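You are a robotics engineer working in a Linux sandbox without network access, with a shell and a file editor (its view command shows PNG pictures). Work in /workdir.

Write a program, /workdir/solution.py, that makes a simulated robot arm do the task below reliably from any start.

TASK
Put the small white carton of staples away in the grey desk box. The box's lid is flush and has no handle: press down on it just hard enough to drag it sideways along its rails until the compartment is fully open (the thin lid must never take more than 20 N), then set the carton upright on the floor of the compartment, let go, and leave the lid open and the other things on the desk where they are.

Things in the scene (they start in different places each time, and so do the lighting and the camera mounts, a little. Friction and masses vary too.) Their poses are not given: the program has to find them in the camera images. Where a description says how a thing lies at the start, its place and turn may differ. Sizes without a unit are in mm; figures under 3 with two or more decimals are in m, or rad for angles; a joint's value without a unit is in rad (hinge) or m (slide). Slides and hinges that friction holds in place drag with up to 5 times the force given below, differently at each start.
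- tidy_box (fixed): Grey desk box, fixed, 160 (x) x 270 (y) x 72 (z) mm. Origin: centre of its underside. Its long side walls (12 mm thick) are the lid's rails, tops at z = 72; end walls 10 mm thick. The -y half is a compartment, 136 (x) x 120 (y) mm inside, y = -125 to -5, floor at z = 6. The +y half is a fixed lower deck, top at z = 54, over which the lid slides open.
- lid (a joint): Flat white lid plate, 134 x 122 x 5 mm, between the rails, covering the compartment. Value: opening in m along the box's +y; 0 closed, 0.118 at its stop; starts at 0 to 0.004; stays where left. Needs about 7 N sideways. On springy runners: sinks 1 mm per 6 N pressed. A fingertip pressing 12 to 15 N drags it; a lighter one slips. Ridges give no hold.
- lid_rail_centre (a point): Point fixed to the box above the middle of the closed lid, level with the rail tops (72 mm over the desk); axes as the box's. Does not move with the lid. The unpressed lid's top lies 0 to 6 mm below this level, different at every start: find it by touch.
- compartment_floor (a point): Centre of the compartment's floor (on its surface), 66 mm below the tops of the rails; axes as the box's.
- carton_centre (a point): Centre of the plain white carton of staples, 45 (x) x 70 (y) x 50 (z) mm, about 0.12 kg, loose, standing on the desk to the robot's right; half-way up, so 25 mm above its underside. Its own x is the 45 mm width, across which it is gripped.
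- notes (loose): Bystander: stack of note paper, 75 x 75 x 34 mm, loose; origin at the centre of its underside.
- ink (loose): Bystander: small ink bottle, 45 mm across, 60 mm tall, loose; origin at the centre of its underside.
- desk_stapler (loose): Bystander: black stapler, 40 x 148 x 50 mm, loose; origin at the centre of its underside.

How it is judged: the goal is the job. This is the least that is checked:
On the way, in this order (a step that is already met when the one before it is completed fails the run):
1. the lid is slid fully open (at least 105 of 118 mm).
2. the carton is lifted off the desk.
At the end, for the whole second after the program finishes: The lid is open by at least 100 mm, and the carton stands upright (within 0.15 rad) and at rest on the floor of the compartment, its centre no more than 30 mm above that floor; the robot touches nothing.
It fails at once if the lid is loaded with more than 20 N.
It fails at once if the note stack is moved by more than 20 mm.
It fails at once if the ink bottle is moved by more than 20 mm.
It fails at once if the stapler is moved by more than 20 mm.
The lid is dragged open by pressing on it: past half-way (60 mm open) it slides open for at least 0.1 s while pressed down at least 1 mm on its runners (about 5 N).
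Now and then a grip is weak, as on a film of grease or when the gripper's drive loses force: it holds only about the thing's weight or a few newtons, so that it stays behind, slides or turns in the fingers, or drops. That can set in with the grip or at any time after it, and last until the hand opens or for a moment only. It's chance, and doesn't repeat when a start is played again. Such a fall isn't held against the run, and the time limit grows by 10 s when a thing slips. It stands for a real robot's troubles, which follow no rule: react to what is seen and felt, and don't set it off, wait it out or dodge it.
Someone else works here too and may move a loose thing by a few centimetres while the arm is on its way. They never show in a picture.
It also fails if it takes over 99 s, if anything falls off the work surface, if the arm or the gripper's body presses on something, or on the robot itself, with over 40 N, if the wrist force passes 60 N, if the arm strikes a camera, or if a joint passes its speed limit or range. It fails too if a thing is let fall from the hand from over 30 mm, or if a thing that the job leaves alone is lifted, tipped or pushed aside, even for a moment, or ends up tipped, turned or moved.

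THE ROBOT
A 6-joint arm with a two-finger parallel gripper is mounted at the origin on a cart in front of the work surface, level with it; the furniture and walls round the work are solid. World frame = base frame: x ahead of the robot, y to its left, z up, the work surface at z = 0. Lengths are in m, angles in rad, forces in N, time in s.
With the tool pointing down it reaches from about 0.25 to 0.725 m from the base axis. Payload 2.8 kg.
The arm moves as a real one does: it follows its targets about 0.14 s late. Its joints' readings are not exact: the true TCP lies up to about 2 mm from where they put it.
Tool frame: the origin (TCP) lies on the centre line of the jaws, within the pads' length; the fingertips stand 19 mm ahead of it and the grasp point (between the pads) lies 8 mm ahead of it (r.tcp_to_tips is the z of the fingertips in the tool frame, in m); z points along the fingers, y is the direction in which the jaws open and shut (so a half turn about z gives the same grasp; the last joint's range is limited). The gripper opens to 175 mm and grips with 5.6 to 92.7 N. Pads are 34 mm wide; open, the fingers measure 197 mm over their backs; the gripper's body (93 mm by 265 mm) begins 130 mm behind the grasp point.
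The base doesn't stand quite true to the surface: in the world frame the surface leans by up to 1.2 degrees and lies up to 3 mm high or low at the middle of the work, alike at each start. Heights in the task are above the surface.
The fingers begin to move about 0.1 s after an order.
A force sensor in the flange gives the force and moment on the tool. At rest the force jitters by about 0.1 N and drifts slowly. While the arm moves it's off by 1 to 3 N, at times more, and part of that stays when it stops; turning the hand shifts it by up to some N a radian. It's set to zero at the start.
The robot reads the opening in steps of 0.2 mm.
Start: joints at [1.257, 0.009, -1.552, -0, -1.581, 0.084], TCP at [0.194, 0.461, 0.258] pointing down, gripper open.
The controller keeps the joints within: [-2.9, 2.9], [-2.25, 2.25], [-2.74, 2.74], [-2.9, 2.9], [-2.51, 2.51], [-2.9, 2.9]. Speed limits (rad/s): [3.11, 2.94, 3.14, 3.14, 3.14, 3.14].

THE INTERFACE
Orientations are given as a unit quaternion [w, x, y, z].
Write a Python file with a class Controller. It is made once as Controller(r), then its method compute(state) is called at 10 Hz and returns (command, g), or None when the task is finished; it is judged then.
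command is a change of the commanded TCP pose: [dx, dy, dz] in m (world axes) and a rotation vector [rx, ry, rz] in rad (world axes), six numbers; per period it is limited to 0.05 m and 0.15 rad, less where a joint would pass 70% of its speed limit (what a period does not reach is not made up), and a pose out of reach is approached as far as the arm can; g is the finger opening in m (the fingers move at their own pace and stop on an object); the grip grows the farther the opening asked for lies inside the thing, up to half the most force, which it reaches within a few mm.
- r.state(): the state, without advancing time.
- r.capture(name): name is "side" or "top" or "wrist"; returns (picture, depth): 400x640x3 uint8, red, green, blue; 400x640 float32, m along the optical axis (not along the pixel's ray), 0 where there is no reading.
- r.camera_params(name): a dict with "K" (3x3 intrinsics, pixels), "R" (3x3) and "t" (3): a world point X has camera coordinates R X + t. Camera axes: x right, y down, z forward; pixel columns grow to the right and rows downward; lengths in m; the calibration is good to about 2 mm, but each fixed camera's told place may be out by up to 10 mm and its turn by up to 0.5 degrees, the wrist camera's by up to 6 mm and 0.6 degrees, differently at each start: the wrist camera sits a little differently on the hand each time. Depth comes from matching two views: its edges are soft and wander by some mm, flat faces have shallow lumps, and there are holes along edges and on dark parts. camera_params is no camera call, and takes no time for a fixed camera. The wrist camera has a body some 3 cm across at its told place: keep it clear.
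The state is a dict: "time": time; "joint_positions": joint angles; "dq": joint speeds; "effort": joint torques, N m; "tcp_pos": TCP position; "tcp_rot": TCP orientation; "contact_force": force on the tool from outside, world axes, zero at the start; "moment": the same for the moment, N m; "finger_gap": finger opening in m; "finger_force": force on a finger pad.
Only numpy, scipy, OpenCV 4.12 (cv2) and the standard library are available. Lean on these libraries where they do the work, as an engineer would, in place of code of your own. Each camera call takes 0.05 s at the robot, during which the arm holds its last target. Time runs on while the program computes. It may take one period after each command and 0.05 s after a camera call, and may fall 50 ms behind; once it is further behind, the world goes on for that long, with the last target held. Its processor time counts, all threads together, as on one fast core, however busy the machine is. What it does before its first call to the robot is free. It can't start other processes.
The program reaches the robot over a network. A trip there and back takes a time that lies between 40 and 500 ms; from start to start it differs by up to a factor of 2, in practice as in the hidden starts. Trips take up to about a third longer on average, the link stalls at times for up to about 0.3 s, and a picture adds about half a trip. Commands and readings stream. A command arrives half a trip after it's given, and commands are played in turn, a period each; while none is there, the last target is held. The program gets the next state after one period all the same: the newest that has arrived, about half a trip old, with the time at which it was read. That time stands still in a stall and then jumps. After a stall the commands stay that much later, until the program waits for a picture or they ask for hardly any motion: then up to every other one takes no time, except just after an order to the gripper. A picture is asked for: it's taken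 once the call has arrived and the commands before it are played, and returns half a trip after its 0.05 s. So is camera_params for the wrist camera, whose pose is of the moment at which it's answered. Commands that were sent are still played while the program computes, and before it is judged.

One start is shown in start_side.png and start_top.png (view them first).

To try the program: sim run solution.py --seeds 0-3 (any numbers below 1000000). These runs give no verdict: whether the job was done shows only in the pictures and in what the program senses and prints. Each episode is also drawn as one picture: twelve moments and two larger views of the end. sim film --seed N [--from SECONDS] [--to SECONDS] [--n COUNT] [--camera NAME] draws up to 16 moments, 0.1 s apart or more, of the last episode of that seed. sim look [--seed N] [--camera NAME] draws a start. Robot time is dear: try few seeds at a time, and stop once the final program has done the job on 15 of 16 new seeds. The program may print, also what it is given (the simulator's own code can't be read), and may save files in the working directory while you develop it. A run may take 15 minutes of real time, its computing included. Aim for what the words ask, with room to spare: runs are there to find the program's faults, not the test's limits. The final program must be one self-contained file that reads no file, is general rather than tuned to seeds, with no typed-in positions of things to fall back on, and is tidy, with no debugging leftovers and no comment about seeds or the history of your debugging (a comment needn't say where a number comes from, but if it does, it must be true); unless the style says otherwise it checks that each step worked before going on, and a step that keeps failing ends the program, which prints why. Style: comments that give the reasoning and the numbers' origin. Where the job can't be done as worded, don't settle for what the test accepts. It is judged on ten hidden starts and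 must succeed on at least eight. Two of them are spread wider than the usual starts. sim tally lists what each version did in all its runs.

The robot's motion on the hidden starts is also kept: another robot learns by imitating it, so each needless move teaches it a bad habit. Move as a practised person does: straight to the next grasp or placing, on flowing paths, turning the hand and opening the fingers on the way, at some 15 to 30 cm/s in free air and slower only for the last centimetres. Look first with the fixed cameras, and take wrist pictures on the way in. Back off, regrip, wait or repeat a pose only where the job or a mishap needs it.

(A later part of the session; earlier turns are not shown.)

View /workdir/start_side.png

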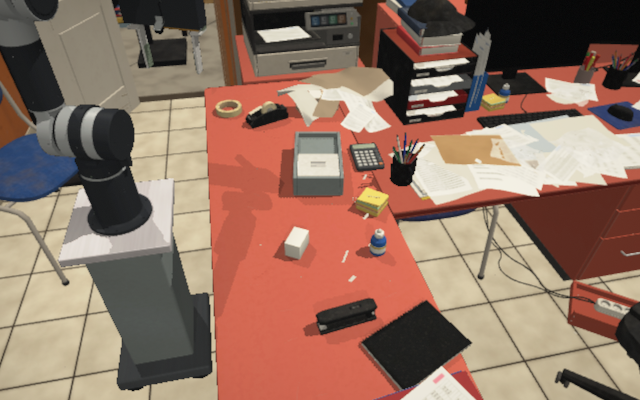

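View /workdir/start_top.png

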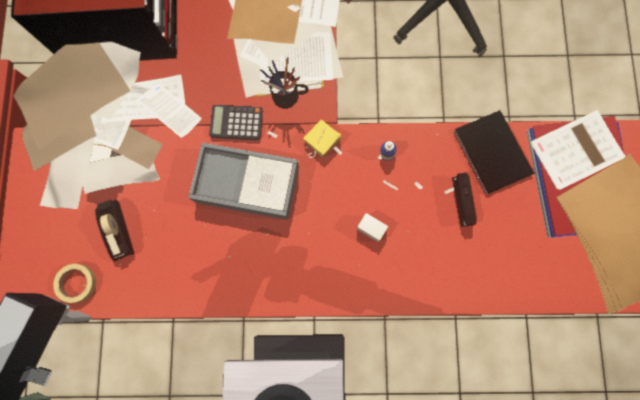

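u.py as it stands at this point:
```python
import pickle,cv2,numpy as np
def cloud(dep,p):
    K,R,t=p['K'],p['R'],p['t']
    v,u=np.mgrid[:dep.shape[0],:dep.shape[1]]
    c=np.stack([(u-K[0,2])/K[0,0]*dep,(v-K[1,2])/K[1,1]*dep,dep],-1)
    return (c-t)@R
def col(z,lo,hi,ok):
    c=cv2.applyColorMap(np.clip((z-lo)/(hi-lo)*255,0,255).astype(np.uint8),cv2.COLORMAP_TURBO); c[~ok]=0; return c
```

```bash
cd /workdir; cat > probe2.py <<'E'
import numpy as np, pickle, cv2
from scipy.spatial.transform import Rotation as Ro
def cloud(dep,p):
    K,R,t=p['K'],p['R'],p['t']
    v,u=np.mgrid[:dep.shape[0],:dep.shape[1]]
    c=np.stack([(u-K[0,2])/K[0,0]*dep,(v-K[1,2])/K[1,1]*dep,dep],-1)
    return (c-t)@R
def down(y): return Ro.from_euler('xz',[np.pi,y])
class Controller:
    def __init__(s,r):
        s.r=r; s.gen=s.run(); s.log=[]; s.pics=[]; s.tag=''
    def compute(s,st):
        s.st=st; o=next(s.gen,None)
        s.log.append((s.tag,st,s.p.copy(),s.g))
        if o is None: pickle.dump((s.log,s.pics),open('/workdir/data/probe2.pkl','wb'))
        return o
    def look(s,n):
        im,d=s.r.capture(n); st=s.r.state(); p=s.r.camera_params(n); s.pics.append((n,im,d,p,st,s.r.state())); return im,d,cloud(d,p)
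    def step(s,p,R=None):
        R=R or s.R
        c=np.r_[p-s.p,(R*s.R.inv()).as_rotvec()]; s.p=np.array(p); s.R=R
        return c,s.g
    def move(s,p,yaw,T):
        p0=s.p.copy();R0=s.R;rv=(down(yaw)*R0.inv()).as_rotvec();n=int(T*10)
        for i in range(1,n+1):
            u=i/n;u=u**3*(10-15*u+6*u*u)
            R=Ro.from_rotvec(rv*u)*R0;q=p0+(p-p0)*u
            c=np.r_[q-s.p,(R*s.R.inv()).as_rotvec()]; s.p=q; s.R=R
            yield c,s.g
    def d(s,v):
        s.p=s.p+v; return np.r_[v,0,0,0],s.g
    def run(s):
        s.p=s.st['tcp_pos'].copy(); s.R=Ro.from_quat(s.st['tcp_rot'],scalar_first=True); s.g=0.
        im,d,P=s.look('top')
        m=((P[...,2]>.035)&(P[...,2]<.1)&(d>0)&(im.min(2)>70)).astype(np.uint8)
        n,l=cv2.connectedComponents(m)
        for i in range(1,n):
            Q=P[l==i]
            if len(Q)<100: continue
            c,sz,a=cv2.minAreaRect(Q[:,:2].astype(np.float32)); a=np.radians(a)
            if sz[0]<sz[1]: a+=np.pi/2
            a%=np.pi
            if abs(max(sz)-.27)<.03 and abs(min(sz)-.16)<.03: B,ba=np.array(c),a
            if abs(max(sz)-.07)<.012 and abs(min(sz)-.045)<.012: C,ca=np.array(c),a
        print(B,ba,C,ca)
        u=np.array([np.cos(ba),np.sin(ba)]); L=B-.08*u
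        s.tag='go'; yield from s.move(np.r_[L,.17],ba,2.8)
        im,d,P=s.look('wrist')
        m=(np.linalg.norm(P[...,:2]-L,axis=2)<.04)&(d>0)&(P[...,2]<.1); z=np.median(P[m][:,2]); print('lid',z)
        s.tag='down'; yield from s.move(np.r_[L,z+.019+.010],ba,1.0)
        for i in range(6): yield s.d(np.zeros(3))
        f0=s.st['contact_force'].copy(); s.tag='touch'
        for i in range(100):
            F=s.st['contact_force'][2]-f0[2]
            if F>12.5: break
            zt=s.st['tcp_pos'][2]-max(13.5-F,0)/6000
            dz=np.clip(zt-s.p[2],-.0004,0) if F<1 else -.0001
            yield s.d(np.array([0,0,dz]))
        s.tag='hold'
        for i in range(6): yield s.d(np.array([0,0,(s.st['contact_force'][2]-f0[2]-13.5)/6000*.12]))
        s.tag='drag'
        for i in range(52):
            yield s.d(np.r_[u*min(.0025,.0005*(i+1)),(s.st['contact_force'][2]-f0[2]-13.5)/6000*.12])
        s.tag='hold'
        for i in range(5): yield s.d(np.zeros(3))
        s.tag='up'; yield from s.move(s.p+[0,0,.07],ba,1.0)
        s.look('wrist')
        s.tag='go'; yield from s.move(np.r_[C,.17],ca,1.0+1)
        s.g=.085
        yield from s.move(np.r_[C,.11],ca,.8)
        im,d,P=s.look('wrist')
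        m=(np.linalg.norm(P[...,:2]-C,axis=2)<.08)&(d>0)&(P[...,2]<.065)&(P[...,2]>.038)&(im.min(2)>120); Q=P[m]; C=Q[:,:2].mean(0); z=np.median(Q[:,2]); print(C,z)
        s.tag='desc';yield from s.move(np.r_[C,z-.035+.019],ca,1.0)
        s.g=.03;s.tag='grip'
        for i in range(10): yield s.d(np.zeros(3))
        s.tag='lift';yield from s.move(np.r_[C,.15],ca,1.0)
        s.look('wrist')
        s.tag='carry';yield from s.move(np.r_[B-.065*u,.15],ba,1.8)
        s.look('wrist')
        s.tag='lower';yield from s.move(np.r_[B-.065*u,z-.016+.016],ba,1.2)
        s.tag='set'
        f0=s.st['contact_force'].copy()
        for i in range(30):
            if s.st['contact_force'][2]-f0[2]>5: break
            yield s.d(np.array([0,0,-.0005]))
        s.g=.075;s.tag='open'
        for i in range(8): yield s.d(np.zeros(3))
        s.tag='up';yield from s.move(s.p+[0,0,.1],ba,1.0)
        s.look('wrist'); s.look('top'); s.look('side')
E
sim run probe2.py --seeds 0; python3 - <<'E'
from u import *
np.set_printoptions(precision=2,suppress=True,linewidth=200)
log,pics=pickle.load(open('data/probe2.pkl','rb'))
for tag,st,p,g in log: print(tag,'%.2f'%st['time'],p*1e3,(st['tcp_pos']-p)*1e3,st['contact_force'],st['effort'][:3],'%.1f %.1f'%(st['finger_gap']*1e3,st['finger_force']))
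rows=[]
for n,im,d,p,a,b in pics[1:]:
    P=cloud(d,p); rows.append(np.hstack([im[...,::-1],col(P[...,2],-.01,.19,d>0)]))
cv2.imwrite('pics/m.png',np.vstack(rows[:4]));cv2.imwrite('pics/m2.png',np.vstack(rows[4:]))
E
```

View /workdir/pics/m.png

View /workdir/pics/m2.png

```text
seed 0: ran (37.68 s)
  peaks (forces smoothed over 0.04 s; joint_speed as a share of its limit): {'wrist_N': 27.91, 'joint_speed': 0.44}
  printed:
    [0.5902791 0.0112768] 1.227073709649111 [ 0.56961292 -0.35745475] 2.027477886972288
    lid 0.06525872415615895
    [ 0.56611066 -0.35612852] 0.04535716936675068
seed 0 drawn, picture: /workdir/pics/film_15_0.png
1 run
go 0.00 [193.73 460.44 256.88] [-0.16  0.23  0.04] [0. 0. 0.] [  0.13 -33.35  25.68] 174.9 0.0
go 0.38 [194.77 458.95 256.63] [-1.22  1.7   0.27] [-0.01 -0.07  0.15] [  0.09 -36.35  25.68] 174.9 0.0
go 0.50 [197.42 455.2  256.01] [-3.86  5.45  0.89] [ 0.02 -0.09  0.02] [  0.13 -37.3   25.68] 174.9 0.0
go 0.58 [202.17 448.46 254.9 ] [-8.6  12.2   2.02] [-0.04  0.08 -0.16] [ -0.07 -37.43  25.59] 174.9 0.0
go 0.70 [209.38 438.22 253.2 ] [-15.82  22.44   3.83] [-0.3   0.01 -0.18] [ -3.08 -38.09  23.4 ] 166.3 0.0
go 0.78 [219.26 424.21 250.88] [-25.66  36.47   6.61] [-0.64  0.54 -0.11] [ -9.16 -38.73  18.62] 149.6 0.0
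go 0.87 [231.84 406.35 247.92] [-37.5   53.07   9.77] [-0.51  0.42 -0.06] [-11.23 -40.49  17.01] 126.9 0.0
go 1.00 [247.07 384.74 244.34] [-48.77  68.35  12.  ] [-0.7   1.1  -0.48] [-12.87 -43.32  16.9 ] 93.2 0.0
go 1.08 [264.77 359.63 240.18] [-61.75  87.2   14.96] [-0.97  1.38  0.04] [-13.25 -43.07  16.86] 72.0 0.0
go 1.18 [284.66 331.39 235.5 ] [-74.53 105.73  18.02] [-0.57  0.54 -0.12] [-14.05 -42.2   16.72] 49.0 0.0
go 1.27 [306.41 300.54 230.39] [-86.08 122.44  20.87] [-1.12  0.9   0.24] [-14.88 -40.11  16.98] 23.5 0.0
go 1.41 [329.59 267.63 224.94] [-91.81 130.77  22.37] [-0.98  2.   -0.38] [-17.97 -36.37  17.56] 1.9 0.0
go 1.48 [353.77 233.33 219.26] [-105.5   150.37   25.71] [-0.89  1.22  0.04] [-17.3  -34.    18.07] 0.5 0.0
go 1.59 [378.44 198.31 213.46] [-109.32  156.02   26.77] [-1.23  1.87  0.47] [-18.65 -28.11  19.31] 0.5 0.0
go 1.71 [403.12 163.29 207.66] [-110.54  157.89   27.23] [ 2.29 -1.47 -0.76] [ 12.64 -15.05  25.7 ] 0.5 0.0
go 1.77 [427.29 128.99 201.98] [-123.91  176.25   30.49] [-1.43  1.45 -0.11] [-16.93 -19.42  20.99] 0.5 0.0
go 1.90 [450.48  96.08 196.53] [-123.18  176.43   30.43] [-0.71  1.15  0.13] [-25.04 -18.64  20.62] 0.5 0.0
go 1.99 [472.23  65.22 191.41] [-123.58  177.14   30.58] [-0.26  1.49 -0.78] [-17.04  -7.03  23.2 ] 0.5 0.0
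go 2.08 [492.12  36.99 186.74] [-120.89  173.69   31.44] [-0.9   0.28  0.01] [-12.84  14.65  23.83] 0.5 0.0
go 2.20 [509.82  11.88 182.58] [-111.12  157.3    27.94] [-2.18  0.15 -0.38] [-9.77  9.59 37.68] 0.5 0.0
go 2.27 [525.04  -9.73 179.  ] [-108.54  152.91   26.95] [0.05 0.79 0.25] [-7.18  6.45 36.5 ] 0.5 0.0
go 2.39 [537.63 -27.59 176.04] [-93.96 131.86  23.58] [-0.75 -0.63 -0.74] [-5.14  0.64 34.96] 0.5 0.0
go 2.49 [547.5  -41.6  173.72] [-82.02 114.44  20.74] [-1.22 -0.17 -0.85] [-3.68 -5.11 34.2 ] 0.5 0.0
go 2.60 [554.72 -51.84 172.02] [-67.61  93.41  17.22] [-0.62 -0.96 -0.5 ] [ -3.08 -11.38  33.17] 0.5 0.0
go 2.67 [559.47 -58.58 170.9 ] [-60.24  82.6   15.38] [-0.17 -0.02 -0.48] [ -1.85 -15.61  32.32] 0.5 0.0
go 2.76 [562.11 -62.33 170.28] [-47.9   64.68  12.34] [ 0.86  0.82 -1.16] [ -1.7  -20.27  31.25] 0.5 0.0
go 2.91 [563.16 -63.82 170.04] [-29.03  37.35   7.65] [ 0.33 -0.9  -0.42] [ -2.53 -25.23  30.33] 0.5 0.0
go 2.98 [563.32 -64.04 170.  ] [-22.21  27.51   5.96] [ 0.07 -0.32 -0.29] [ -1.74 -28.44  29.35] 0.5 0.0
down 3.10 [563.32 -64.04 169.35] [-11.75  13.51   4.24] [0.18 0.3  0.08] [ -2.2  -29.01  29.2 ] 0.5 0.0
down 3.90 [563.32 -64.04 165.61] [0.05 0.37 5.07] [-1.02  0.15 -0.37] [ -6.99 -23.9   31.12] 0.5 0.0
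down 4.01 [563.32 -64.04 157.65] [ 0.06  0.32 12.98] [-1.02  0.65 -0.22] [ -7.02 -23.92  31.14] 0.5 0.0
down 4.10 [563.32 -64.04 145.96] [ 0.07  0.29 24.67] [-1.18  0.4  -0.15] [ -6.97 -23.76  31.05] 0.5 0.0
down 4.20 [563.32 -64.04 132.13] [ 0.34  0.27 38.41] [-1.01  0.68  0.02] [ -7.04 -23.56  28.92] 0.5 0.0
down 4.30 [563.32 -64.04 118.3 ] [ 1.28  0.24 51.97] [-0.61  0.35  0.08] [ -7.01 -22.37  17.48] 0.5 0.0
down 4.40 [563.32 -64.04 106.61] [ 2.08  0.2  61.  ] [-1.06  0.35  1.02] [ -7.05 -19.82  14.65] 0.5 0.0
down 4.50 [563.32 -64.04  98.65] [ 1.56  0.22 61.23] [-0.43  0.01  0.8 ] [ -7.09 -19.27  16.05] 0.5 0.0
down 4.60 [563.32 -64.04  94.91] [ 0.86  0.25 53.29] [-0.23  0.55  0.64] [ -7.09 -20.39  17.44] 0.5 0.0
down 4.71 [563.32 -64.04  94.26] [ 0.34  0.27 39.1 ] [-0.66 -0.34  0.79] [ -7.11 -22.32  18.78] 0.5 0.0
down 4.78 [563.32 -64.04  94.26] [ 0.09  0.27 29.85] [-1.02 -0.56  0.1 ] [ -7.12 -24.2   19.96] 0.5 0.0
down 4.89 [563.32 -64.04  94.26] [-0.23  0.28 15.57] [-0.41  0.35 -0.47] [ -7.08 -27.44  20.98] 0.5 0.0
down 5.00 [563.32 -64.04  94.26] [-0.33  0.28  6.4 ] [-0.56 -0.06 -0.73] [ -7.08 -29.35  21.22] 0.5 0.0
down 5.10 [563.32 -64.04  94.26] [-0.18  0.3   2.16] [-1.06  0.16 -0.75] [ -7.07 -28.98  20.65] 0.5 0.0
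down 5.18 [563.32 -64.04  94.26] [0.08 0.26 1.11] [-0.92 -0.18 -0.09] [ -7.07 -26.81  19.39] 0.5 0.0
down 5.27 [563.32 -64.04  94.26] [0.34 0.25 0.99] [-0.64 -0.24  0.48] [ -7.04 -26.46  18.56] 0.5 0.0
touch 5.41 [563.32 -64.04  93.86] [0.37 0.25 1.3 ] [-0.83  0.18  0.27] [ -7.11 -26.29  18.57] 0.5 0.0
touch 5.50 [563.32 -64.04  93.46] [0.29 0.25 1.64] [-0.92 -0.08  0.05] [ -7.07 -25.98  18.53] 0.5 0.0
touch 5.60 [563.32 -64.04  93.06] [0.26 0.36 1.97] [-0.96 -0.21  0.12] [ -7.08 -25.57  18.59] 0.5 0.0
touch 5.70 [563.32 -64.04  92.72] [0.22 0.38 2.27] [-0.97  0.09  0.14] [ -7.09 -25.2   18.57] 0.5 0.0
touch 5.80 [563.32 -64.04  92.69] [0.17 0.39 2.28] [-0.78  0.09  0.1 ] [ -7.14 -23.88  18.37] 0.5 0.0
touch 5.90 [563.32 -64.04  92.42] [0.24 0.39 2.23] [-0.61 -0.15  0.37] [ -7.17 -24.57  18.45] 0.5 0.0
touch 5.99 [563.32 -64.04  92.02] [0.17 0.39 2.15] [-0.42  0.44  0.07] [ -7.11 -25.03  18.53] 0.5 0.0
touch 6.10 [563.32 -64.04  91.62] [0.12 0.39 2.06] [-0.55  0.68  0.04] [ -7.15 -25.14  18.55] 0.5 0.0
touch 6.19 [563.32 -64.04  91.22] [0.12 0.39 2.17] [-0.51  0.22 -0.29] [ -7.11 -25.28  18.69] 0.5 0.0
touch 6.28 [563.32 -64.04  90.98] [0.11 0.39 2.3 ] [-0.44  0.29 -0.  ] [ -7.16 -24.95  18.49] 0.5 0.0
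touch 6.39 [563.32 -64.04  90.79] [0.17 0.41 2.28] [-0.32  0.07  0.08] [ -7.16 -24.67  18.38] 0.5 0.0
touch 6.49 [563.32 -64.04  90.41] [0.15 0.39 2.3 ] [-0.48  0.3  -0.  ] [ -7.13 -24.86  18.49] 0.5 0.0
touch 6.60 [563.32 -64.04  90.01] [0.13 0.38 2.24] [-0.54  0.11  0.23] [ -7.15 -25.03  18.49] 0.5 0.0
touch 6.71 [563.32 -64.04  89.61] [0.12 0.38 2.24] [-0.59  0.56  0.01] [ -7.2  -25.16  18.59] 0.5 0.0
touch 6.80 [563.32 -64.04  89.33] [0.12 0.39 2.26] [-0.79  0.54  0.2 ] [ -7.16 -25.1   18.53] 0.5 0.0
touch 6.90 [563.32 -64.04  89.16] [0.14 0.38 2.21] [-0.95  0.36  0.52] [ -7.19 -24.83  18.4 ] 0.5 0.0
touch 7.00 [563.32 -64.04  88.78] [0.16 0.4  2.28] [-0.87  0.75  0.09] [ -7.18 -24.86  18.41] 0.5 0.0
touch 7.10 [563.32 -64.04  88.39] [0.14 0.39 2.27] [-0.85  0.68  0.18] [ -7.21 -25.04  18.45] 0.5 0.0
touch 7.20 [563.32 -64.04  87.99] [0.12 0.4  2.27] [-0.67  0.75  0.09] [ -7.23 -25.14  18.54] 0.5 0.0
touch 7.29 [563.32 -64.04  87.67] [0.11 0.39 2.32] [-0.69  0.65 -0.12] [ -7.2  -25.19  18.56] 0.5 0.0
touch 7.40 [563.32 -64.04  87.48] [0.14 0.38 2.26] [-0.47  0.2   0.22] [ -7.19 -24.85  18.35] 0.5 0.0
touch 7.50 [563.32 -64.04  87.17] [0.16 0.39 2.27] [-0.25  0.11  0.16] [ -7.18 -24.89  18.42] 0.5 0.0
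touch 7.55 [563.32 -64.04  86.97] [0.14 0.39 2.27] [-0.25  0.44  0.18] [ -7.12 -24.97  18.46] 0.5 0.0
touch 7.67 [563.32 -64.04  86.57] [0.13 0.39 2.2 ] [-0.16  0.57 -0.32] [ -7.2  -25.08  18.44] 0.5 0.0
touch 7.78 [563.32 -64.04  86.17] [0.13 0.4  2.19] [-0.02  0.74 -0.41] [ -7.23 -25.26  18.51] 0.5 0.0
touch 7.89 [563.32 -64.04  85.81] [0.12 0.4  2.27] [0.03 0.5  0.14] [ -7.22 -24.98  18.4 ] 0.5 0.0
touch 7.99 [563.32 -64.04  85.54] [0.13 0.38 2.3 ] [-0.29  0.19 -0.  ] [ -7.24 -25.1   18.44] 0.5 0.0
touch 8.11 [563.32 -64.04  85.28] [0.15 0.38 2.28] [0.03 0.46 0.11] [ -7.25 -24.89  18.4 ] 0.5 0.0
touch 8.21 [563.32 -64.04  84.97] [0.15 0.37 2.21] [-0.44  0.43  0.49] [ -7.26 -25.    18.42] 0.5 0.0
touch 8.31 [563.32 -64.04  84.58] [0.13 0.39 2.2 ] [-0.68  0.19  0.54] [ -7.24 -25.17  18.45] 0.5 0.0
touch 8.40 [563.32 -64.04  84.23] [0.13 0.38 2.22] [-0.68  0.03  0.44] [ -7.3  -25.23  18.47] 0.5 0.0
touch 8.48 [563.32 -64.04  83.99] [0.12 0.39 2.21] [-0.48  0.09  0.5 ] [ -7.26 -25.2   18.45] 0.5 0.0
touch 8.60 [563.32 -64.04  83.66] [0.13 0.39 2.24] [-0.48  0.11  0.36] [ -7.28 -25.04  18.43] 0.5 0.0
touch 8.68 [563.32 -64.04  83.38] [0.14 0.38 2.27] [-0.69  0.14  0.18] [ -7.25 -25.02  18.31] 0.5 0.0
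touch 8.80 [563.32 -64.04  83.15] [0.15 0.39 2.11] [-0.5   0.19  1.11] [ -7.27 -24.85  18.1 ] 0.5 0.5
touch 8.88 [563.32 -64.04  83.05] [0.15 0.38 2.02] [-1.02  0.38  2.  ] [ -7.29 -24.27  17.72] 0.5 1.0
touch 8.99 [563.32 -64.04  82.95] [0.15 0.39 1.92] [-1.45  0.28  3.6 ] [ -7.28 -23.48  17.39] 0.5 1.5
touch 9.10 [563.32 -64.04  82.85] [0.16 0.37 1.76] [-2.05  0.4   4.77] [ -7.3  -22.89  16.94] 0.5 2.3
touch 9.20 [563.32 -64.04  82.75] [0.17 0.37 1.63] [-2.2   0.24  6.1 ] [ -7.3  -22.36  16.53] 0.5 2.9
touch 9.28 [563.32 -64.04  82.65] [0.16 0.38 1.59] [-2.41  0.56  7.16] [ -7.27 -22.08  16.35] 0.5 3.3
touch 9.40 [563.32 -64.04  82.55] [0.17 0.37 1.6 ] [-2.37  0.37  7.37] [ -7.31 -21.69  16.13] 0.5 3.5
touch 9.45 [563.32 -64.04  82.45] [0.18 0.38 1.69] [-2.59  0.46  7.47] [ -7.3  -21.63  16.14] 0.5 3.6
touch 9.60 [563.32 -64.04  82.35] [0.17 0.36 1.69] [-2.68  0.36  8.16] [ -7.28 -21.34  15.94] 0.5 3.8
touch 9.70 [563.32 -64.04  82.25] [0.17 0.38 1.73] [-2.88  0.22  8.45] [ -7.28 -21.16  15.87] 0.5 4.0
touch 9.78 [563.32 -64.04  82.15] [0.17 0.37 1.78] [-2.96  0.2   8.58] [ -7.3  -21.06  15.76] 0.5 4.2
touch 9.90 [563.32 -64.04  82.05] [0.19 0.37 1.81] [-3.09  0.42  9.06] [ -7.28 -20.87  15.64] 0.5 4.4
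touch 10.01 [563.32 -64.04  81.95] [0.17 0.36 1.85] [-3.18  0.16  9.58] [ -7.28 -20.7   15.51] 0.5 4.5
touch 10.10 [563.32 -64.04  81.85] [0.18 0.37 1.91] [-3.29  0.22 10.01] [ -7.31 -20.5   15.46] 0.5 4.7
touch 10.18 [563.32 -64.04  81.75] [0.18 0.36 1.95] [-3.11  0.31 10.2 ] [ -7.32 -20.42  15.35] 0.5 4.8
touch 10.30 [563.32 -64.04  81.65] [0.17 0.37 1.97] [-3.3   0.2  10.66] [ -7.3  -20.22  15.21] 0.5 5.0
touch 10.38 [563.32 -64.04  81.55] [0.18 0.37 2.02] [-3.59  0.34 10.89] [ -7.3  -20.06  15.13] 0.5 5.2
touch 10.51 [563.32 -64.04  81.45] [0.18 0.37 2.05] [-3.51  0.59 11.36] [ -7.33 -19.84  14.95] 0.5 5.4
touch 10.57 [563.32 -64.04  81.35] [0.18 0.37 2.12] [-3.72  0.33 11.43] [ -7.27 -19.72  14.95] 0.5 5.5
touch 10.70 [563.32 -64.04  81.25] [0.18 0.38 2.13] [-3.49  0.58 11.96] [ -7.31 -19.51  14.78] 0.5 5.7
touch 10.80 [563.32 -64.04  81.15] [0.17 0.37 2.17] [-3.87  0.59 12.25] [ -7.33 -19.39  14.72] 0.5 5.9
hold 10.90 [563.32 -64.04  81.14] [0.17 0.37 2.12] [-3.83  0.75 12.89] [ -7.28 -19.2   14.57] 0.5 6.1
hold 10.99 [563.32 -64.04  81.12] [0.18 0.36 2.1 ] [-4.11  0.87 12.84] [ -7.28 -19.06  14.49] 0.5 6.2
hold 11.07 [563.32 -64.04  81.1 ] [0.18 0.37 2.07] [-4.26  0.76 13.06] [ -7.31 -18.9   14.4 ] 0.5 6.4
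hold 11.16 [563.32 -64.04  81.1 ] [0.19 0.37 2.02] [-4.44  0.69 13.43] [ -7.37 -18.8   14.34] 0.5 6.5
hold 11.29 [563.32 -64.04  81.09] [0.19 0.36 1.97] [-4.53  0.62 13.57] [ -7.25 -18.66  14.2 ] 0.5 6.7
hold 11.38 [563.32 -64.04  81.09] [0.18 0.37 1.93] [-4.57  0.45 13.62] [ -7.27 -18.49  14.16] 0.5 6.8
drag 11.49 [563.49 -63.57  81.09] [ 0.02 -0.11  1.93] [-4.64  0.69 13.99] [ -7.28 -18.52  14.1 ] 0.5 6.8
drag 11.61 [563.83 -62.63  81.09] [-0.32 -1.03  1.91] [-4.67  0.66 13.87] [ -7.3  -18.5   14.13] 0.5 6.8
drag 11.67 [564.33 -61.22  81.1 ] [-0.84 -2.46  1.91] [-4.7   0.53 14.  ] [ -7.28 -18.43  14.19] 0.5 6.8
drag 11.81 [565.   -59.34  81.1 ] [-1.51 -4.34  1.9 ] [-4.55  0.73 13.91] [ -7.33 -18.45  14.16] 0.5 6.8
drag 11.88 [565.85 -56.98  81.11] [-2.35 -6.7   1.88] [-4.58  0.66 14.01] [ -6.05 -18.17  14.49] 0.5 6.9
drag 12.00 [566.69 -54.63  81.12] [-3.19 -9.05  1.75] [-4.13  0.71 14.65] [ -1.13 -17.58  16.15] 0.5 7.2
drag 12.10 [567.53 -52.27  81.17] [ -4.02 -11.41   1.48] [-3.64  0.67 15.94] [  6.02 -16.74  18.69] 0.5 7.9
drag 12.18 [568.37 -49.92  81.24] [ -4.85 -13.74   1.14] [-3.14 -0.57 17.47] [  9.74 -15.76  21.67] 0.5 8.7
drag 12.29 [569.22 -47.57  81.35] [ -5.65 -15.99   0.73] [-7.4  -6.42 19.15] [ 12.43 -15.11  24.42] 0.5 9.5
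drag 12.40 [570.06 -45.21  81.49] [ -6.18 -17.49   0.23] [-11.5   -9.11  20.83] [ 14.6  -15.86  26.31] 0.5 10.5
drag 12.50 [570.9  -42.86  81.63] [ -6.25 -17.68   0.11] [-10.3   -8.94  20.89] [ 13.82 -15.77  25.8 ] 0.5 10.4
drag 12.57 [571.74 -40.51  81.77] [ -6.48 -18.29  -0.02] [-10.71  -8.83  20.7 ] [ 13.66 -15.94  25.89] 0.5 10.3
drag 12.70 [572.59 -38.15  81.9 ] [ -6.28 -17.7   -0.1 ] [-10.78  -9.45  20.11] [ 13.58 -16.29  26.12] 0.5 10.1
drag 12.81 [573.43 -35.8   82.02] [ -6.22 -17.52  -0.16] [-10.41  -8.69  19.72] [ 13.61 -16.52  26.25] 0.5 9.9
drag 12.89 [574.27 -33.44  82.13] [ -6.39 -17.93  -0.24] [-10.88  -9.7   19.38] [ 13.6  -16.73  26.39] 0.5 9.7
drag 12.97 [575.11 -31.09  82.24] [ -6.54 -18.33  -0.27] [-10.21  -9.8   19.1 ] [ 13.67 -17.04  26.6 ] 0.5 9.5
drag 13.10 [575.96 -28.74  82.32] [ -6.35 -17.74  -0.28] [-10.35  -9.01  18.02] [ 13.64 -17.36  26.88] 0.5 9.2
drag 13.20 [576.8  -26.38  82.41] [ -6.37 -17.76  -0.29] [-10.52  -9.52  18.24] [ 13.61 -17.72  27.06] 0.5 9.0
drag 13.30 [577.64 -24.03  82.47] [ -6.37 -17.77  -0.3 ] [-10.37 -10.05  16.98] [ 13.58 -18.02  27.19] 0.5 8.8
drag 13.41 [578.48 -21.68  82.54] [ -6.32 -17.59  -0.31] [-10.4   -9.49  17.08] [ 13.61 -18.28  27.41] 0.5 8.6
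drag 13.51 [579.33 -19.32  82.6 ] [ -6.33 -17.61  -0.32] [-10.53  -9.14  16.79] [ 13.63 -18.52  27.53] 0.5 8.4
drag 13.60 [580.17 -16.97  82.65] [ -6.42 -17.81  -0.32] [-10.21  -9.77  16.33] [ 13.7  -18.82  27.74] 0.5 8.3
drag 13.71 [581.01 -14.61  82.7 ] [ -6.36 -17.63  -0.34] [-10.2   -9.82  16.01] [ 13.62 -18.95  27.87] 0.5 8.1
drag 13.77 [581.85 -12.26  82.74] [ -6.73 -18.61  -0.36] [-10.1   -9.55  16.09] [ 13.67 -19.08  27.93] 0.5 8.1
drag 13.90 [582.7   -9.91  82.79] [ -6.46 -17.85  -0.37] [-10.77  -9.35  16.01] [ 13.6  -19.44  28.13] 0.5 7.9
drag 14.00 [583.54  -7.55  82.83] [ -6.49 -17.86  -0.39] [-10.12  -9.11  15.84] [ 13.55 -19.69  28.2 ] 0.5 7.8
drag 14.08 [584.38  -5.2   82.87] [ -6.63 -18.26  -0.41] [-10.37  -9.41  15.76] [ 13.57 -19.79  28.26] 0.5 7.7
drag 14.20 [585.22  -2.85  82.9 ] [ -6.52 -17.88  -0.43] [-10.25  -9.55  15.1 ] [ 13.53 -19.92  28.45] 0.5 7.6
drag 14.29 [586.07  -0.49  82.92] [ -6.59 -18.1   -0.42] [-10.21  -9.33  14.92] [ 13.54 -20.12  28.57] 0.5 7.6
drag 14.40 [586.91   1.86  82.94] [ -6.55 -17.9   -0.43] [ -9.87 -10.26  14.78] [ 13.54 -20.32  28.67] 0.5 7.5
drag 14.50 [587.75   4.22  82.96] [ -6.56 -17.93  -0.44] [-10.23  -9.23  15.06] [ 13.52 -20.44  28.77] 0.5 7.4
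drag 14.58 [588.59   6.57  82.97] [ -6.72 -18.31  -0.44] [-10.1   -9.48  13.95] [ 13.43 -20.64  28.83] 0.5 7.3
drag 14.69 [589.44   8.92  82.97] [ -6.65 -18.14  -0.43] [-10.3   -9.39  14.14] [ 13.47 -20.79  28.95] 0.5 7.3
drag 14.80 [590.28  11.28  82.99] [ -6.61 -17.96  -0.45] [-10.33  -9.75  14.46] [ 13.44 -20.93  29.04] 0.5 7.2
drag 14.90 [591.12  13.63  83.  ] [ -6.62 -17.96  -0.45] [-10.56  -9.84  14.2 ] [ 13.44 -21.06  29.15] 0.5 7.2
< truncated lines 149-177 >
...89  32.35] 0.5 3.3
up 17.88 [605.44  53.64 149.  ] [ -0.87  -4.28 -62.49] [-0.    0.47 -2.57] [  8.41 -62.9   34.68] 0.5 0.0
up 18.00 [605.44  53.64 152.45] [ -0.8   -2.27 -53.44] [-1.11  0.93 -1.23] [  7.28 -56.9   33.08] 0.5 0.0
up 18.10 [605.44  53.64 153.05] [  0.14  -1.02 -39.89] [-1.18 -0.17 -0.39] [  7.08 -50.76  31.35] 0.5 0.0
go 18.21 [605.4   53.17 153.07] [  0.69   0.25 -24.92] [-1.47  0.   -0.44] [  7.18 -48.09  30.19] 0.5 0.0
go 19.04 [605.14  50.13 153.2 ] [0.35 3.8  0.19] [-0.52  0.   -0.7 ] [  7.51 -52.16  31.12] 0.5 0.0
go 19.13 [604.49  42.7  153.5 ] [ 1.02 11.22 -0.04] [-0.23  0.08 -0.58] [  7.45 -51.35  31.22] 0.5 0.0
go 19.22 [603.37  29.83 154.03] [ 2.18 24.1  -0.43] [-0.46  0.47 -0.52] [  7.49 -50.62  31.31] 0.5 0.0
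go 19.32 [601.73  11.09 154.8 ] [ 3.83 42.84 -1.11] [-0.53  0.4  -0.81] [  4.68 -51.22  30.74] 0.5 0.0
go 19.43 [599.6  -13.4  155.81] [ 6.04 67.3  -1.78] [-0.64  1.25 -0.62] [-11.52 -52.82  26.3 ] 0.5 0.0
go 19.52 [597.02 -43.03 157.04] [ 9.04 94.52 -1.99] [-0.28  1.26 -0.09] [-15.08 -53.54  17.47] 0.5 0.0
go 19.64 [594.07 -76.85 158.43] [ 11.37 117.93  -2.66] [-0.94  2.25 -0.06] [-14.85 -52.78  18.68] 0.5 0.0
go 19.73 [ 590.87 -113.62  159.95] [ 13.52 142.83  -3.81] [-1.42  1.71  0.06] [-15.39 -52.34  19.1 ] 0.5 0.0
go 19.84 [ 587.53 -151.91  161.53] [ 15.18 158.17  -4.39] [-2.15  1.14 -1.07] [-16.89 -49.65  19.9 ] 0.5 0.0
go 19.91 [ 584.19 -190.19  163.1 ] [ 17.33 179.9   -5.17] [-1.73  0.99 -0.04] [-16.4  -48.21  20.17] 0.5 0.0
go 20.04 [ 580.99 -226.96  164.62] [ 17.14 176.89  -5.09] [-2.31  1.06  0.26] [-15.53 -43.36  26.96] 0.5 0.0
go 20.13 [ 578.04 -260.78  166.01] [ 16.18 179.3   -5.57] [-2.15  0.04 -0.97] [-13.86 -20.88  37.01] 0.5 0.0
go 20.23 [ 575.46 -290.41  167.24] [ 16.12 175.22  -4.  ] [-4.11  0.9  -0.11] [-12.32 -16.14  34.4 ] 0.5 0.0
go 20.33 [ 573.32 -314.9   168.25] [ 15.   158.45  -2.74] [-3.31 -1.6  -0.05] [  0.94 -25.54  30.69] 0.5 0.0
go 20.43 [ 571.69 -333.64  169.02] [ 13.45 144.24  -2.51] [-4.47  0.94 -0.02] [-12.   -20.66  36.13] 0.5 0.0
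go 20.52 [ 570.57 -346.51  169.55] [ 12.28 129.95  -1.74] [-5.65 -0.12  0.26] [-11.31 -20.53  35.41] 0.5 0.0
go 20.64 [ 569.92 -353.94  169.85] [ 9.5  95.74 -0.25] [-4.36 -1.75 -0.48] [ -5.01 -27.79  32.83] 0.5 0.0
go 20.73 [ 569.65 -356.98  169.98] [ 7.41 73.73  0.44] [-6.03 -1.52 -1.41] [ -2.43 -32.29  31.78] 0.5 0.0
go 20.83 [ 569.61 -357.45  170.  ] [ 4.87 46.9   1.25] [-5.94 -2.01  0.24] [ -1.65 -36.73  30.5 ] 0.5 0.0
go 20.93 [ 569.61 -357.45  169.04] [ 3.03 27.6   2.79] [-6.34 -2.36 -0.6 ] [ -1.14 -40.19  29.39] 0.5 0.0
go 21.03 [ 569.61 -357.45  163.79] [ 1.74 14.09  8.43] [-6.34 -1.87 -0.5 ] [ -1.25 -42.26  28.67] 0.5 0.0
go 21.10 [ 569.61 -357.45  153.49] [ 1.18  8.14 18.91] [-5.88 -1.71  0.17] [ -1.08 -42.04  28.18] 0.5 0.0
go 21.23 [ 569.61 -357.45  140.  ] [ 0.65  2.58 32.07] [-5.63 -1.73  0.35] [ -3.55 -40.81  29.22] 0.5 0.0
go 21.32 [ 569.61 -357.45  126.51] [ 0.56  1.54 44.97] [-6.41 -0.54 -0.44] [ -5.84 -38.21  30.04] 0.8 0.0
go 21.43 [ 569.61 -357.45  116.21] [ 0.36  1.45 54.38] [-5.77 -0.53  0.2 ] [ -7.1  -35.51  17.53] 19.9 0.0
go 21.48 [ 569.61 -357.45  110.96] [ 0.58  1.24 58.29] [-6.53 -0.94  1.57] [ -7.24 -32.62  12.68] 34.0 0.0
go 21.63 [ 569.61 -357.45  110.  ] [ 0.87  0.73 45.5 ] [-6.04 -1.12  0.36] [ -7.09 -32.68  16.7 ] 71.7 0.0
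desc 21.73 [ 569.58 -357.44  109.31] [ 0.31  0.8  32.31] [-5.88 -0.66  0.21] [ -6.95 -35.11  19.23] 83.3 0.0
desc 22.57 [ 569.41 -357.38  105.33] [0.42 0.28 5.29] [-6.1  -1.41  0.18] [ -7.01 -39.98  19.21] 85.1 0.0
desc 22.67 [ 569.04 -357.24   96.85] [ 0.76  0.11 13.75] [-6.44 -1.48  0.05] [ -7.03 -40.08  19.21] 85.1 0.0
desc 22.75 [ 568.5  -357.03   84.4 ] [ 1.27 -0.09 26.17] [-6.06 -1.18 -0.18] [ -7.07 -40.07  19.12] 85.1 0.0
desc 22.87 [ 567.86 -356.79   69.68] [ 1.96 -0.38 40.65] [-5.82 -0.72  0.35] [ -7.08 -37.59  17.82] 85.1 0.0
desc 22.97 [ 567.22 -356.55   54.96] [ 2.73 -0.73 53.75] [-6.62 -1.92  0.52] [ -7.22 -33.88  17.42] 85.1 0.0
desc 23.07 [ 566.68 -356.34   42.51] [ 3.21 -0.89 61.53] [-6.45 -1.61  1.34] [ -7.44 -33.75  17.49] 85.1 0.0
desc 23.17 [ 566.31 -356.21   34.03] [ 3.08 -0.77 62.45] [-6.73 -0.76  0.68] [ -7.88 -32.64  15.78] 85.1 0.0
desc 23.27 [ 566.14 -356.14   30.05] [ 2.8  -0.71 54.05] [-6.25 -1.36  0.46] [ -7.25 -32.27  16.58] 85.1 0.0
desc 23.37 [ 566.11 -356.13   29.36] [ 1.89 -0.42 41.46] [-6.   -0.81  0.77] [ -7.   -34.72  18.49] 85.1 0.0
grip 23.43 [ 566.11 -356.13   29.36] [ 1.2  -0.16 31.55] [-6.39 -1.06  0.64] [ -6.91 -37.18  19.85] 85.1 0.0
grip 23.57 [ 566.11 -356.13   29.36] [ 0.2   0.29 14.5 ] [-5.72 -1.63 -0.82] [ -6.98 -40.77  20.66] 85.1 0.0
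grip 23.64 [ 566.11 -356.13   29.36] [-0.11  0.41  7.75] [-6.68 -1.34 -0.66] [ -6.97 -42.76  21.06] 85.1 0.0
grip 23.76 [ 566.11 -356.13   29.36] [-0.16  0.42  2.13] [-6.18 -1.08 -0.45] [ -6.97 -42.15  20.27] 85.1 0.0
grip 23.87 [ 566.11 -356.13   29.36] [0.17 0.25 1.04] [-6.41 -1.2  -0.25] [ -6.97 -39.29  18.81] 83.2 0.0
grip 23.97 [ 566.11 -356.13   29.36] [0.38 0.13 1.  ] [-6.33 -1.11 -0.34] [ -6.91 -39.54  18.17] 63.6 0.0
grip 24.06 [ 566.11 -356.13   29.36] [0.36 0.11 0.93] [-5.65 -1.5  -0.28] [ -6.87 -39.32  18.22] 44.8 46.3
grip 24.06 [ 566.11 -356.13   29.36] [0.36 0.11 0.93] [-5.65 -1.5  -0.28] [ -6.87 -39.32  18.22] 44.8 46.3
grip 24.06 [ 566.11 -356.13   29.36] [0.36 0.11 0.93] [-5.65 -1.5  -0.28] [ -6.87 -39.32  18.22] 44.8 46.3
grip 24.38 [ 566.11 -356.13   29.36] [0.35 0.1  0.92] [-5.51 -0.99  2.04] [ -6.8  -38.02  16.98] 44.7 46.2
lift 24.48 [ 566.11 -356.13   30.39] [ 0.37  0.11 -0.11] [-5.55 -1.    2.16] [ -6.77 -37.6   16.56] 44.7 46.2
lift 24.56 [ 566.11 -356.13   36.34] [ 0.35  0.09 -6.06] [-5.45 -1.    2.09] [ -6.73 -37.22  16.24] 44.7 46.2
lift 24.67 [ 566.11 -356.13   49.03] [  0.35   0.1  -18.76] [-4.94 -1.18  3.39] [ -6.69 -36.68  16.07] 44.7 46.2
lift 24.77 [ 566.11 -356.13   67.65] [  0.35   0.09 -37.37] [-4.9  -1.29  3.48] [ -6.72 -36.55  15.83] 44.7 46.2
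lift 24.83 [ 566.11 -356.13   89.68] [  0.36   0.12 -59.4 ] [-5.03 -1.07  3.65] [ -6.76 -38.67  16.66] 44.7 46.2
lift 24.95 [ 566.11 -356.13  111.7 ] [  0.32   0.11 -81.41] [-3.29 -2.52  1.9 ] [ -6.69 -61.12  26.95] 44.7 46.2
lift 25.05 [ 566.11 -356.13  130.33] [ -2.64   1.74 -97.05] [-6.96 -0.89 -3.87] [ -6.65 -76.81  37.99] 44.7 46.2
lift 25.16 [ 566.11 -356.13  143.01] [ -2.13   1.45 -94.64] [-6.85 -2.06 -2.23] [ -6.67 -68.54  34.  ] 44.7 46.2
lift 25.27 [ 566.11 -356.13  148.97] [  0.08   0.25 -81.03] [-5.62 -2.65 -2.14] [ -6.6  -61.58  33.55] 44.7 46.2
lift 25.37 [ 566.11 -356.13  150.  ] [ -0.02   0.32 -62.86] [-6.56 -1.67 -1.24] [ -6.62 -62.06  34.78] 44.7 46.2
carry 25.43 [ 566.11 -355.65  150.  ] [  0.2   -0.28 -48.61] [-6.86 -0.92 -1.52] [ -6.61 -57.85  32.53] 44.7 46.2
carry 26.26 [ 566.14 -352.6   150.  ] [-0.05 -3.23  0.28] [-6.15 -1.58 -1.4 ] [ -6.45 -58.3   31.78] 44.7 46.2
carry 26.38 [ 566.19 -345.26  150.  ] [ -0.06 -10.58   0.33] [-6.54 -1.74 -1.66] [ -6.41 -58.96  31.81] 44.7 46.2
carry 26.48 [ 566.28 -332.73  150.  ] [ -0.11 -23.11   0.37] [-6.28 -1.69 -1.42] [ -6.08 -59.96  31.64] 44.7 46.2
carry 26.53 [ 566.42 -314.81  150.  ] [ -0.25 -41.03   0.37] [-6.25 -1.69 -1.66] [ -5.23 -60.87  30.63] 44.7 46.2
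carry 26.67 [ 566.59 -291.86  150.  ] [ -0.28 -64.06   1.54] [-5.76 -1.36 -1.18] [  9.05 -64.57  16.47] 44.7 46.2
carry 26.77 [ 566.79 -264.75  150.  ] [ -1.63 -88.26   1.93] [-6.16 -2.92 -1.31] [ 13.95 -64.97  16.42] 44.7 46.2
carry 26.87 [ 567.01 -234.66  150.  ] [  -2.39 -110.3     1.22] [-7.17 -1.97 -1.49] [ 13.49 -68.22  16.87] 44.7 46.2
carry 26.92 [ 567.24 -203.02  150.  ] [  -2.53 -136.27    1.04] [-6.01 -2.23 -1.8 ] [ 15.22 -70.05  15.55] 44.7 46.2
carry 26.92 [ 567.48 -171.39  150.  ] [  -2.77 -167.9     1.04] [-6.01 -2.23 -1.8 ] [ 15.22 -70.05  15.55] 44.7 46.2
carry 27.18 [ 567.7 -141.3  150. ] [  -2.27 -148.46    1.25] [-5.57 -1.81 -0.98] [ 10.49 -56.99  20.04] 44.7 46.2
carry 27.27 [ 567.9  -114.19  150.  ] [  -2.26 -155.8     2.31] [-4.59  2.65 -1.77] [-13.01 -27.98  30.12] 44.7 46.2
carry 27.36 [568.07 -91.24 150.  ] [  -1.65 -171.19    2.66] [-4.67 -4.09 -0.85] [ 27.61 -72.72   8.34] 44.7 46.2
carry 27.48 [568.2  -73.32 150.  ] [  -2.31 -164.25    0.91] [-4.81 -1.12 -1.26] [ 21.34 -65.    17.67] 44.7 46.2
carry 27.57 [568.29 -60.79 150.  ] [  -2.19 -148.85    1.15] [-3.61 -0.13 -1.4 ] [ 12.77 -50.99  20.53] 44.7 46.2
carry 27.68 [568.35 -53.45 150.  ] [  -1.52 -121.97    1.91] [-3.65  0.49 -2.26] [  9.12 -45.5   20.89] 44.7 46.2
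carry 27.77 [568.37 -50.4  150.  ] [ -1.17 -97.31   2.13] [-2.63  1.02 -0.41] [  7.   -43.69  21.52] 44.7 46.2
carry 27.84 [568.37 -49.92 150.  ] [ -1.   -76.81   2.15] [-2.71  0.87 -0.32] [  4.76 -42.76  21.86] 44.7 46.2
lower 27.98 [568.37 -49.92 149.47] [ -0.8  -44.93   2.65] [-1.43  0.62 -1.74] [  3.37 -43.45  21.2 ] 44.7 46.2
lower 28.89 [568.37 -49.92 146.29] [ 0.15 -0.13  4.74] [-0.32  0.06 -1.17] [  7.45 -39.02  19.77] 44.7 46.2
lower 29.01 [568.37 -49.92 139.17] [ 0.18 -0.01 11.85] [-0.32  0.29 -1.1 ] [  7.46 -37.63  19.79] 44.7 46.2
lower 29.11 [568.37 -49.92 128.04] [ 0.2   0.04 22.97] [-0.63 -0.13 -1.05] [  7.5  -36.4   19.83] 44.7 46.2
lower 29.21 [568.37 -49.92 113.73] [ 0.23  0.09 37.22] [-0.49 -0.06 -1.24] [  7.49 -34.4   19.41] 44.7 46.2
lower 29.31 [568.37 -49.92  97.68] [ 0.4   0.07 52.73] [-0.69 -0.02 -0.59] [  7.55 -27.51  18.13] 44.7 46.2
lower 29.42 [568.37 -49.92  81.63] [ 0.79  0.07 66.04] [-0.4  -0.13  0.48] [  7.46 -19.09  16.65] 44.7 46.2
lower 29.49 [568.37 -49.92  67.32] [ 0.85  0.08 75.48] [-0.96  0.58  0.26] [  7.41 -18.88  16.12] 44.7 46.2
lower 29.61 [568.37 -49.92  56.19] [ 0.6   0.08 74.03] [-0.59  1.24 -1.17] [  7.4  -20.51  17.12] 44.7 46.2
lower 29.69 [568.37 -49.92  49.07] [ 0.34  0.1  69.46] [-0.48  0.05 -1.43] [  7.48 -21.26  17.88] 44.7 46.2
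lower 29.81 [568.37 -49.92  45.89] [ 0.05  0.24 54.26] [-0.71  1.23 -0.92] [  7.4  -23.34  18.9 ] 44.7 46.2
lower 29.90 [568.37 -49.92  45.36] [-0.17  0.26 40.16] [-0.11  0.43 -2.35] [  7.4  -25.45  19.89] 44.7 46.2
set 30.00 [568.37 -49.92  44.86] [-0.35  0.29 26.1 ] [-0.61  0.4  -2.49] [  7.37 -28.55  20.45] 44.7 46.2
set 30.11 [568.37 -49.92  44.36] [-0.39  0.3  14.17] [-1.12 -0.05 -1.5 ] [  7.32 -31.27  20.6 ] 44.7 46.2
set 30.15 [568.37 -49.92  43.86] [-0.37  0.3  11.05] [-0.97  0.13 -1.45] [  7.34 -31.86  20.47] 44.7 46.2
set 30.15 [568.37 -49.92  43.36] [-0.37  0.3  11.55] [-0.97  0.13 -1.45] [  7.34 -31.86  20.47] 44.7 46.2
set 30.39 [568.37 -49.92  42.86] [0.2  0.29 3.64] [-0.19  0.23 -1.53] [  7.3  -28.39  18.7 ] 44.7 46.2
set 30.49 [568.37 -49.92  42.36] [0.49 0.29 3.84] [-0.09  0.37 -0.79] [  7.29 -27.    18.3 ] 44.7 46.2
set 30.61 [568.37 -49.92  41.86] [0.47 0.28 3.9 ] [-0.18  0.09 -0.82] [  7.28 -26.56  18.14] 44.7 46.2
set 30.71 [568.37 -49.92  41.36] [0.34 0.29 3.76] [-0.55  0.31 -0.7 ] [  7.24 -27.    18.22] 44.7 46.2
set 30.80 [568.37 -49.92  40.86] [0.26 0.29 3.67] [-0.54  0.26 -0.84] [  7.23 -27.19  18.26] 44.7 46.2
set 30.89 [568.37 -49.92  40.36] [0.2  0.29 3.62] [-0.76  0.07 -0.34] [  7.18 -27.2   18.2 ] 44.7 46.2
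set 31.01 [568.37 -49.92  39.86] [0.17 0.3  3.5 ] [-0.4   0.13 -0.8 ] [  7.14 -27.11  18.19] 44.7 46.2
set 31.10 [568.37 -49.92  39.36] [0.16 0.3  3.52] [-0.69  0.17 -0.38] [  7.14 -27.13  18.26] 44.7 46.2
set 31.21 [568.37 -49.92  38.86] [0.15 0.3  3.48] [-0.52  0.14 -0.84] [  7.13 -27.14  18.15] 44.7 46.2
set 31.29 [568.37 -49.92  38.36] [0.14 0.3  3.56] [-0.33  0.29 -1.25] [  7.13 -27.12  18.21] 44.7 46.2
set 31.42 [568.37 -49.92  37.86] [0.13 0.29 3.42] [-0.21  0.13 -1.  ] [  7.05 -27.13  18.2 ] 44.7 46.2
set 31.47 [568.37 -49.92  37.36] [0.14 0.29 3.67] [-0.74  0.44 -0.81] [  7.1  -27.16  18.2 ] 44.7 46.2
set 31.60 [568.37 -49.92  36.86] [0.14 0.29 3.51] [-0.61  0.01 -0.9 ] [  7.08 -27.21  18.12] 44.7 46.2
set 31.69 [568.37 -49.92  36.36] [0.14 0.29 3.55] [-0.53  0.49 -1.  ] [  7.   -27.17  18.2 ] 44.7 46.2
set 31.81 [568.37 -49.92  35.86] [0.13 0.29 3.46] [-0.66  0.33 -0.41] [  7.   -27.23  18.14] 44.7 46.2
set 31.82 [568.37 -49.92  35.36] [0.13 0.29 3.92] [-0.33  0.23 -0.53] [  7.03 -27.19  18.16] 44.7 46.2
set 32.00 [568.37 -49.92  34.86] [0.13 0.28 3.51] [-0.26  0.33 -0.91] [  6.93 -27.25  18.08] 44.7 46.2
set 32.12 [568.37 -49.92  34.36] [0.13 0.3  3.42] [-0.5   0.34 -0.85] [  6.91 -27.58  18.23] 44.7 46.2
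set 32.19 [568.37 -49.92  33.86] [0.09 0.28 3.65] [-0.6   0.2  -0.69] [  6.88 -27.55  18.15] 44.7 46.2
set 32.31 [568.37 -49.92  33.36] [0.15 0.3  3.79] [-0.12  0.11 -1.  ] [  6.84 -27.01  18.  ] 44.7 46.2
set 32.42 [568.37 -49.92  32.86] [0.16 0.29 3.78] [-0.59  0.49 -0.84] [  6.86 -27.23  18.07] 44.7 46.2
set 32.51 [568.37 -49.92  32.36] [0.14 0.3  3.8 ] [-0.57  0.42 -1.16] [  6.8  -27.31  18.12] 44.7 46.2
set 32.59 [568.37 -49.92  31.86] [0.13 0.28 3.88] [-0.66 -0.3  -0.86] [  6.85 -27.32  18.08] 44.7 46.2
set 32.71 [568.37 -49.92  31.36] [0.13 0.28 3.79] [-0.59  0.17 -0.86] [  6.81 -27.33  18.09] 44.7 46.2
set 32.79 [568.37 -49.92  30.86] [0.14 0.29 3.88] [-1.02 -0.14 -0.27] [  6.78 -27.31  18.03] 44.7 46.2
open 32.91 [568.37 -49.92  30.86] [0.12 0.28 3.65] [-2.42  0.17  5.84] [  6.69 -23.73  16.58] 44.7 46.2
open 33.00 [568.37 -49.92  30.86] [0.12 0.27 3.63] [-4.17  0.48 10.71] [  6.71 -22.27  15.43] 44.7 46.2
open 33.11 [568.37 -49.92  30.86] [0.14 0.29 3.62] [-5.82  0.92 15.44] [  6.75 -19.52  14.35] 44.7 46.2
open 33.19 [568.37 -49.92  30.86] [0.13 0.27 3.58] [-6.65  1.27 19.47] [  6.75 -17.79  13.47] 44.7 46.2
open 33.30 [568.37 -49.92  30.86] [0.12 0.28 3.55] [-8.29  1.66 24.  ] [  6.75 -15.39  12.26] 44.7 46.2
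open 33.40 [568.37 -49.92  30.86] [0.13 0.28 3.54] [-9.45  2.19 28.13] [  6.72 -13.71  11.45] 44.7 46.2
open 33.50 [568.37 -49.92  30.86] [1.06 0.31 1.8 ] [-0.5   0.79  0.03] [  6.72 -28.29  18.46] 56.8 0.0
open 33.61 [568.37 -49.92  30.86] [0.12 0.32 0.4 ] [-0.39  0.12  0.01] [  6.74 -28.76  18.12] 72.8 0.0
up 33.69 [568.37 -49.92  31.71] [ 0.06  0.32 -0.57] [-0.68  0.45 -0.33] [  6.67 -27.36  17.88] 74.6 0.0
up 33.80 [568.37 -49.92  36.65] [ 0.06  0.32 -5.5 ] [-0.36  0.29 -0.1 ] [  6.65 -27.33  17.87] 74.9 0.0
up 33.91 [568.37 -49.92  47.17] [  0.05   0.32 -16.02] [-0.36  0.15 -0.06] [  6.63 -27.33  17.9 ] 75.0 0.0
up 33.96 [568.37 -49.92  62.6 ] [  0.05   0.33 -31.46] [-0.45  0.15  0.01] [  6.6  -27.34  17.89] 75.0 0.0
up 34.10 [568.37 -49.92  80.86] [  0.05   0.31 -49.71] [-0.52  0.22 -0.16] [  6.56 -28.73  18.34] 75.0 0.0
up 34.19 [568.37 -49.92  99.11] [  0.06   0.32 -67.96] [-0.49  0.26  0.07] [  6.61 -38.57  21.7 ] 75.0 0.0
up 34.28 [568.37 -49.92 114.55] [ -0.69   0.34 -83.16] [-0.22  0.28 -1.17] [  6.55 -60.01  32.42] 75.0 0.0
up 34.41 [568.37 -49.92 125.07] [ -2.29   0.36 -84.8 ] [-0.84 -0.08 -1.7 ] [  6.55 -60.83  34.15] 75.0 0.0
up 34.50 [568.37 -49.92 130.  ] [ -1.01   0.34 -75.86] [-0.15  0.36 -0.64] [  6.5  -53.97  32.4 ] 75.0 0.0
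up 34.61 [568.37 -49.92 130.86] [  0.23   0.34 -56.92] [-1.22 -0.36 -0.34] [  6.49 -46.96  31.12] 75.0 0.0
up 34.68 [568.37 -49.92 130.86] [  0.58   0.33 -43.07] [-0.47  0.05  0.28] [  6.51 -45.05  30.63] 75.0 0.0
```

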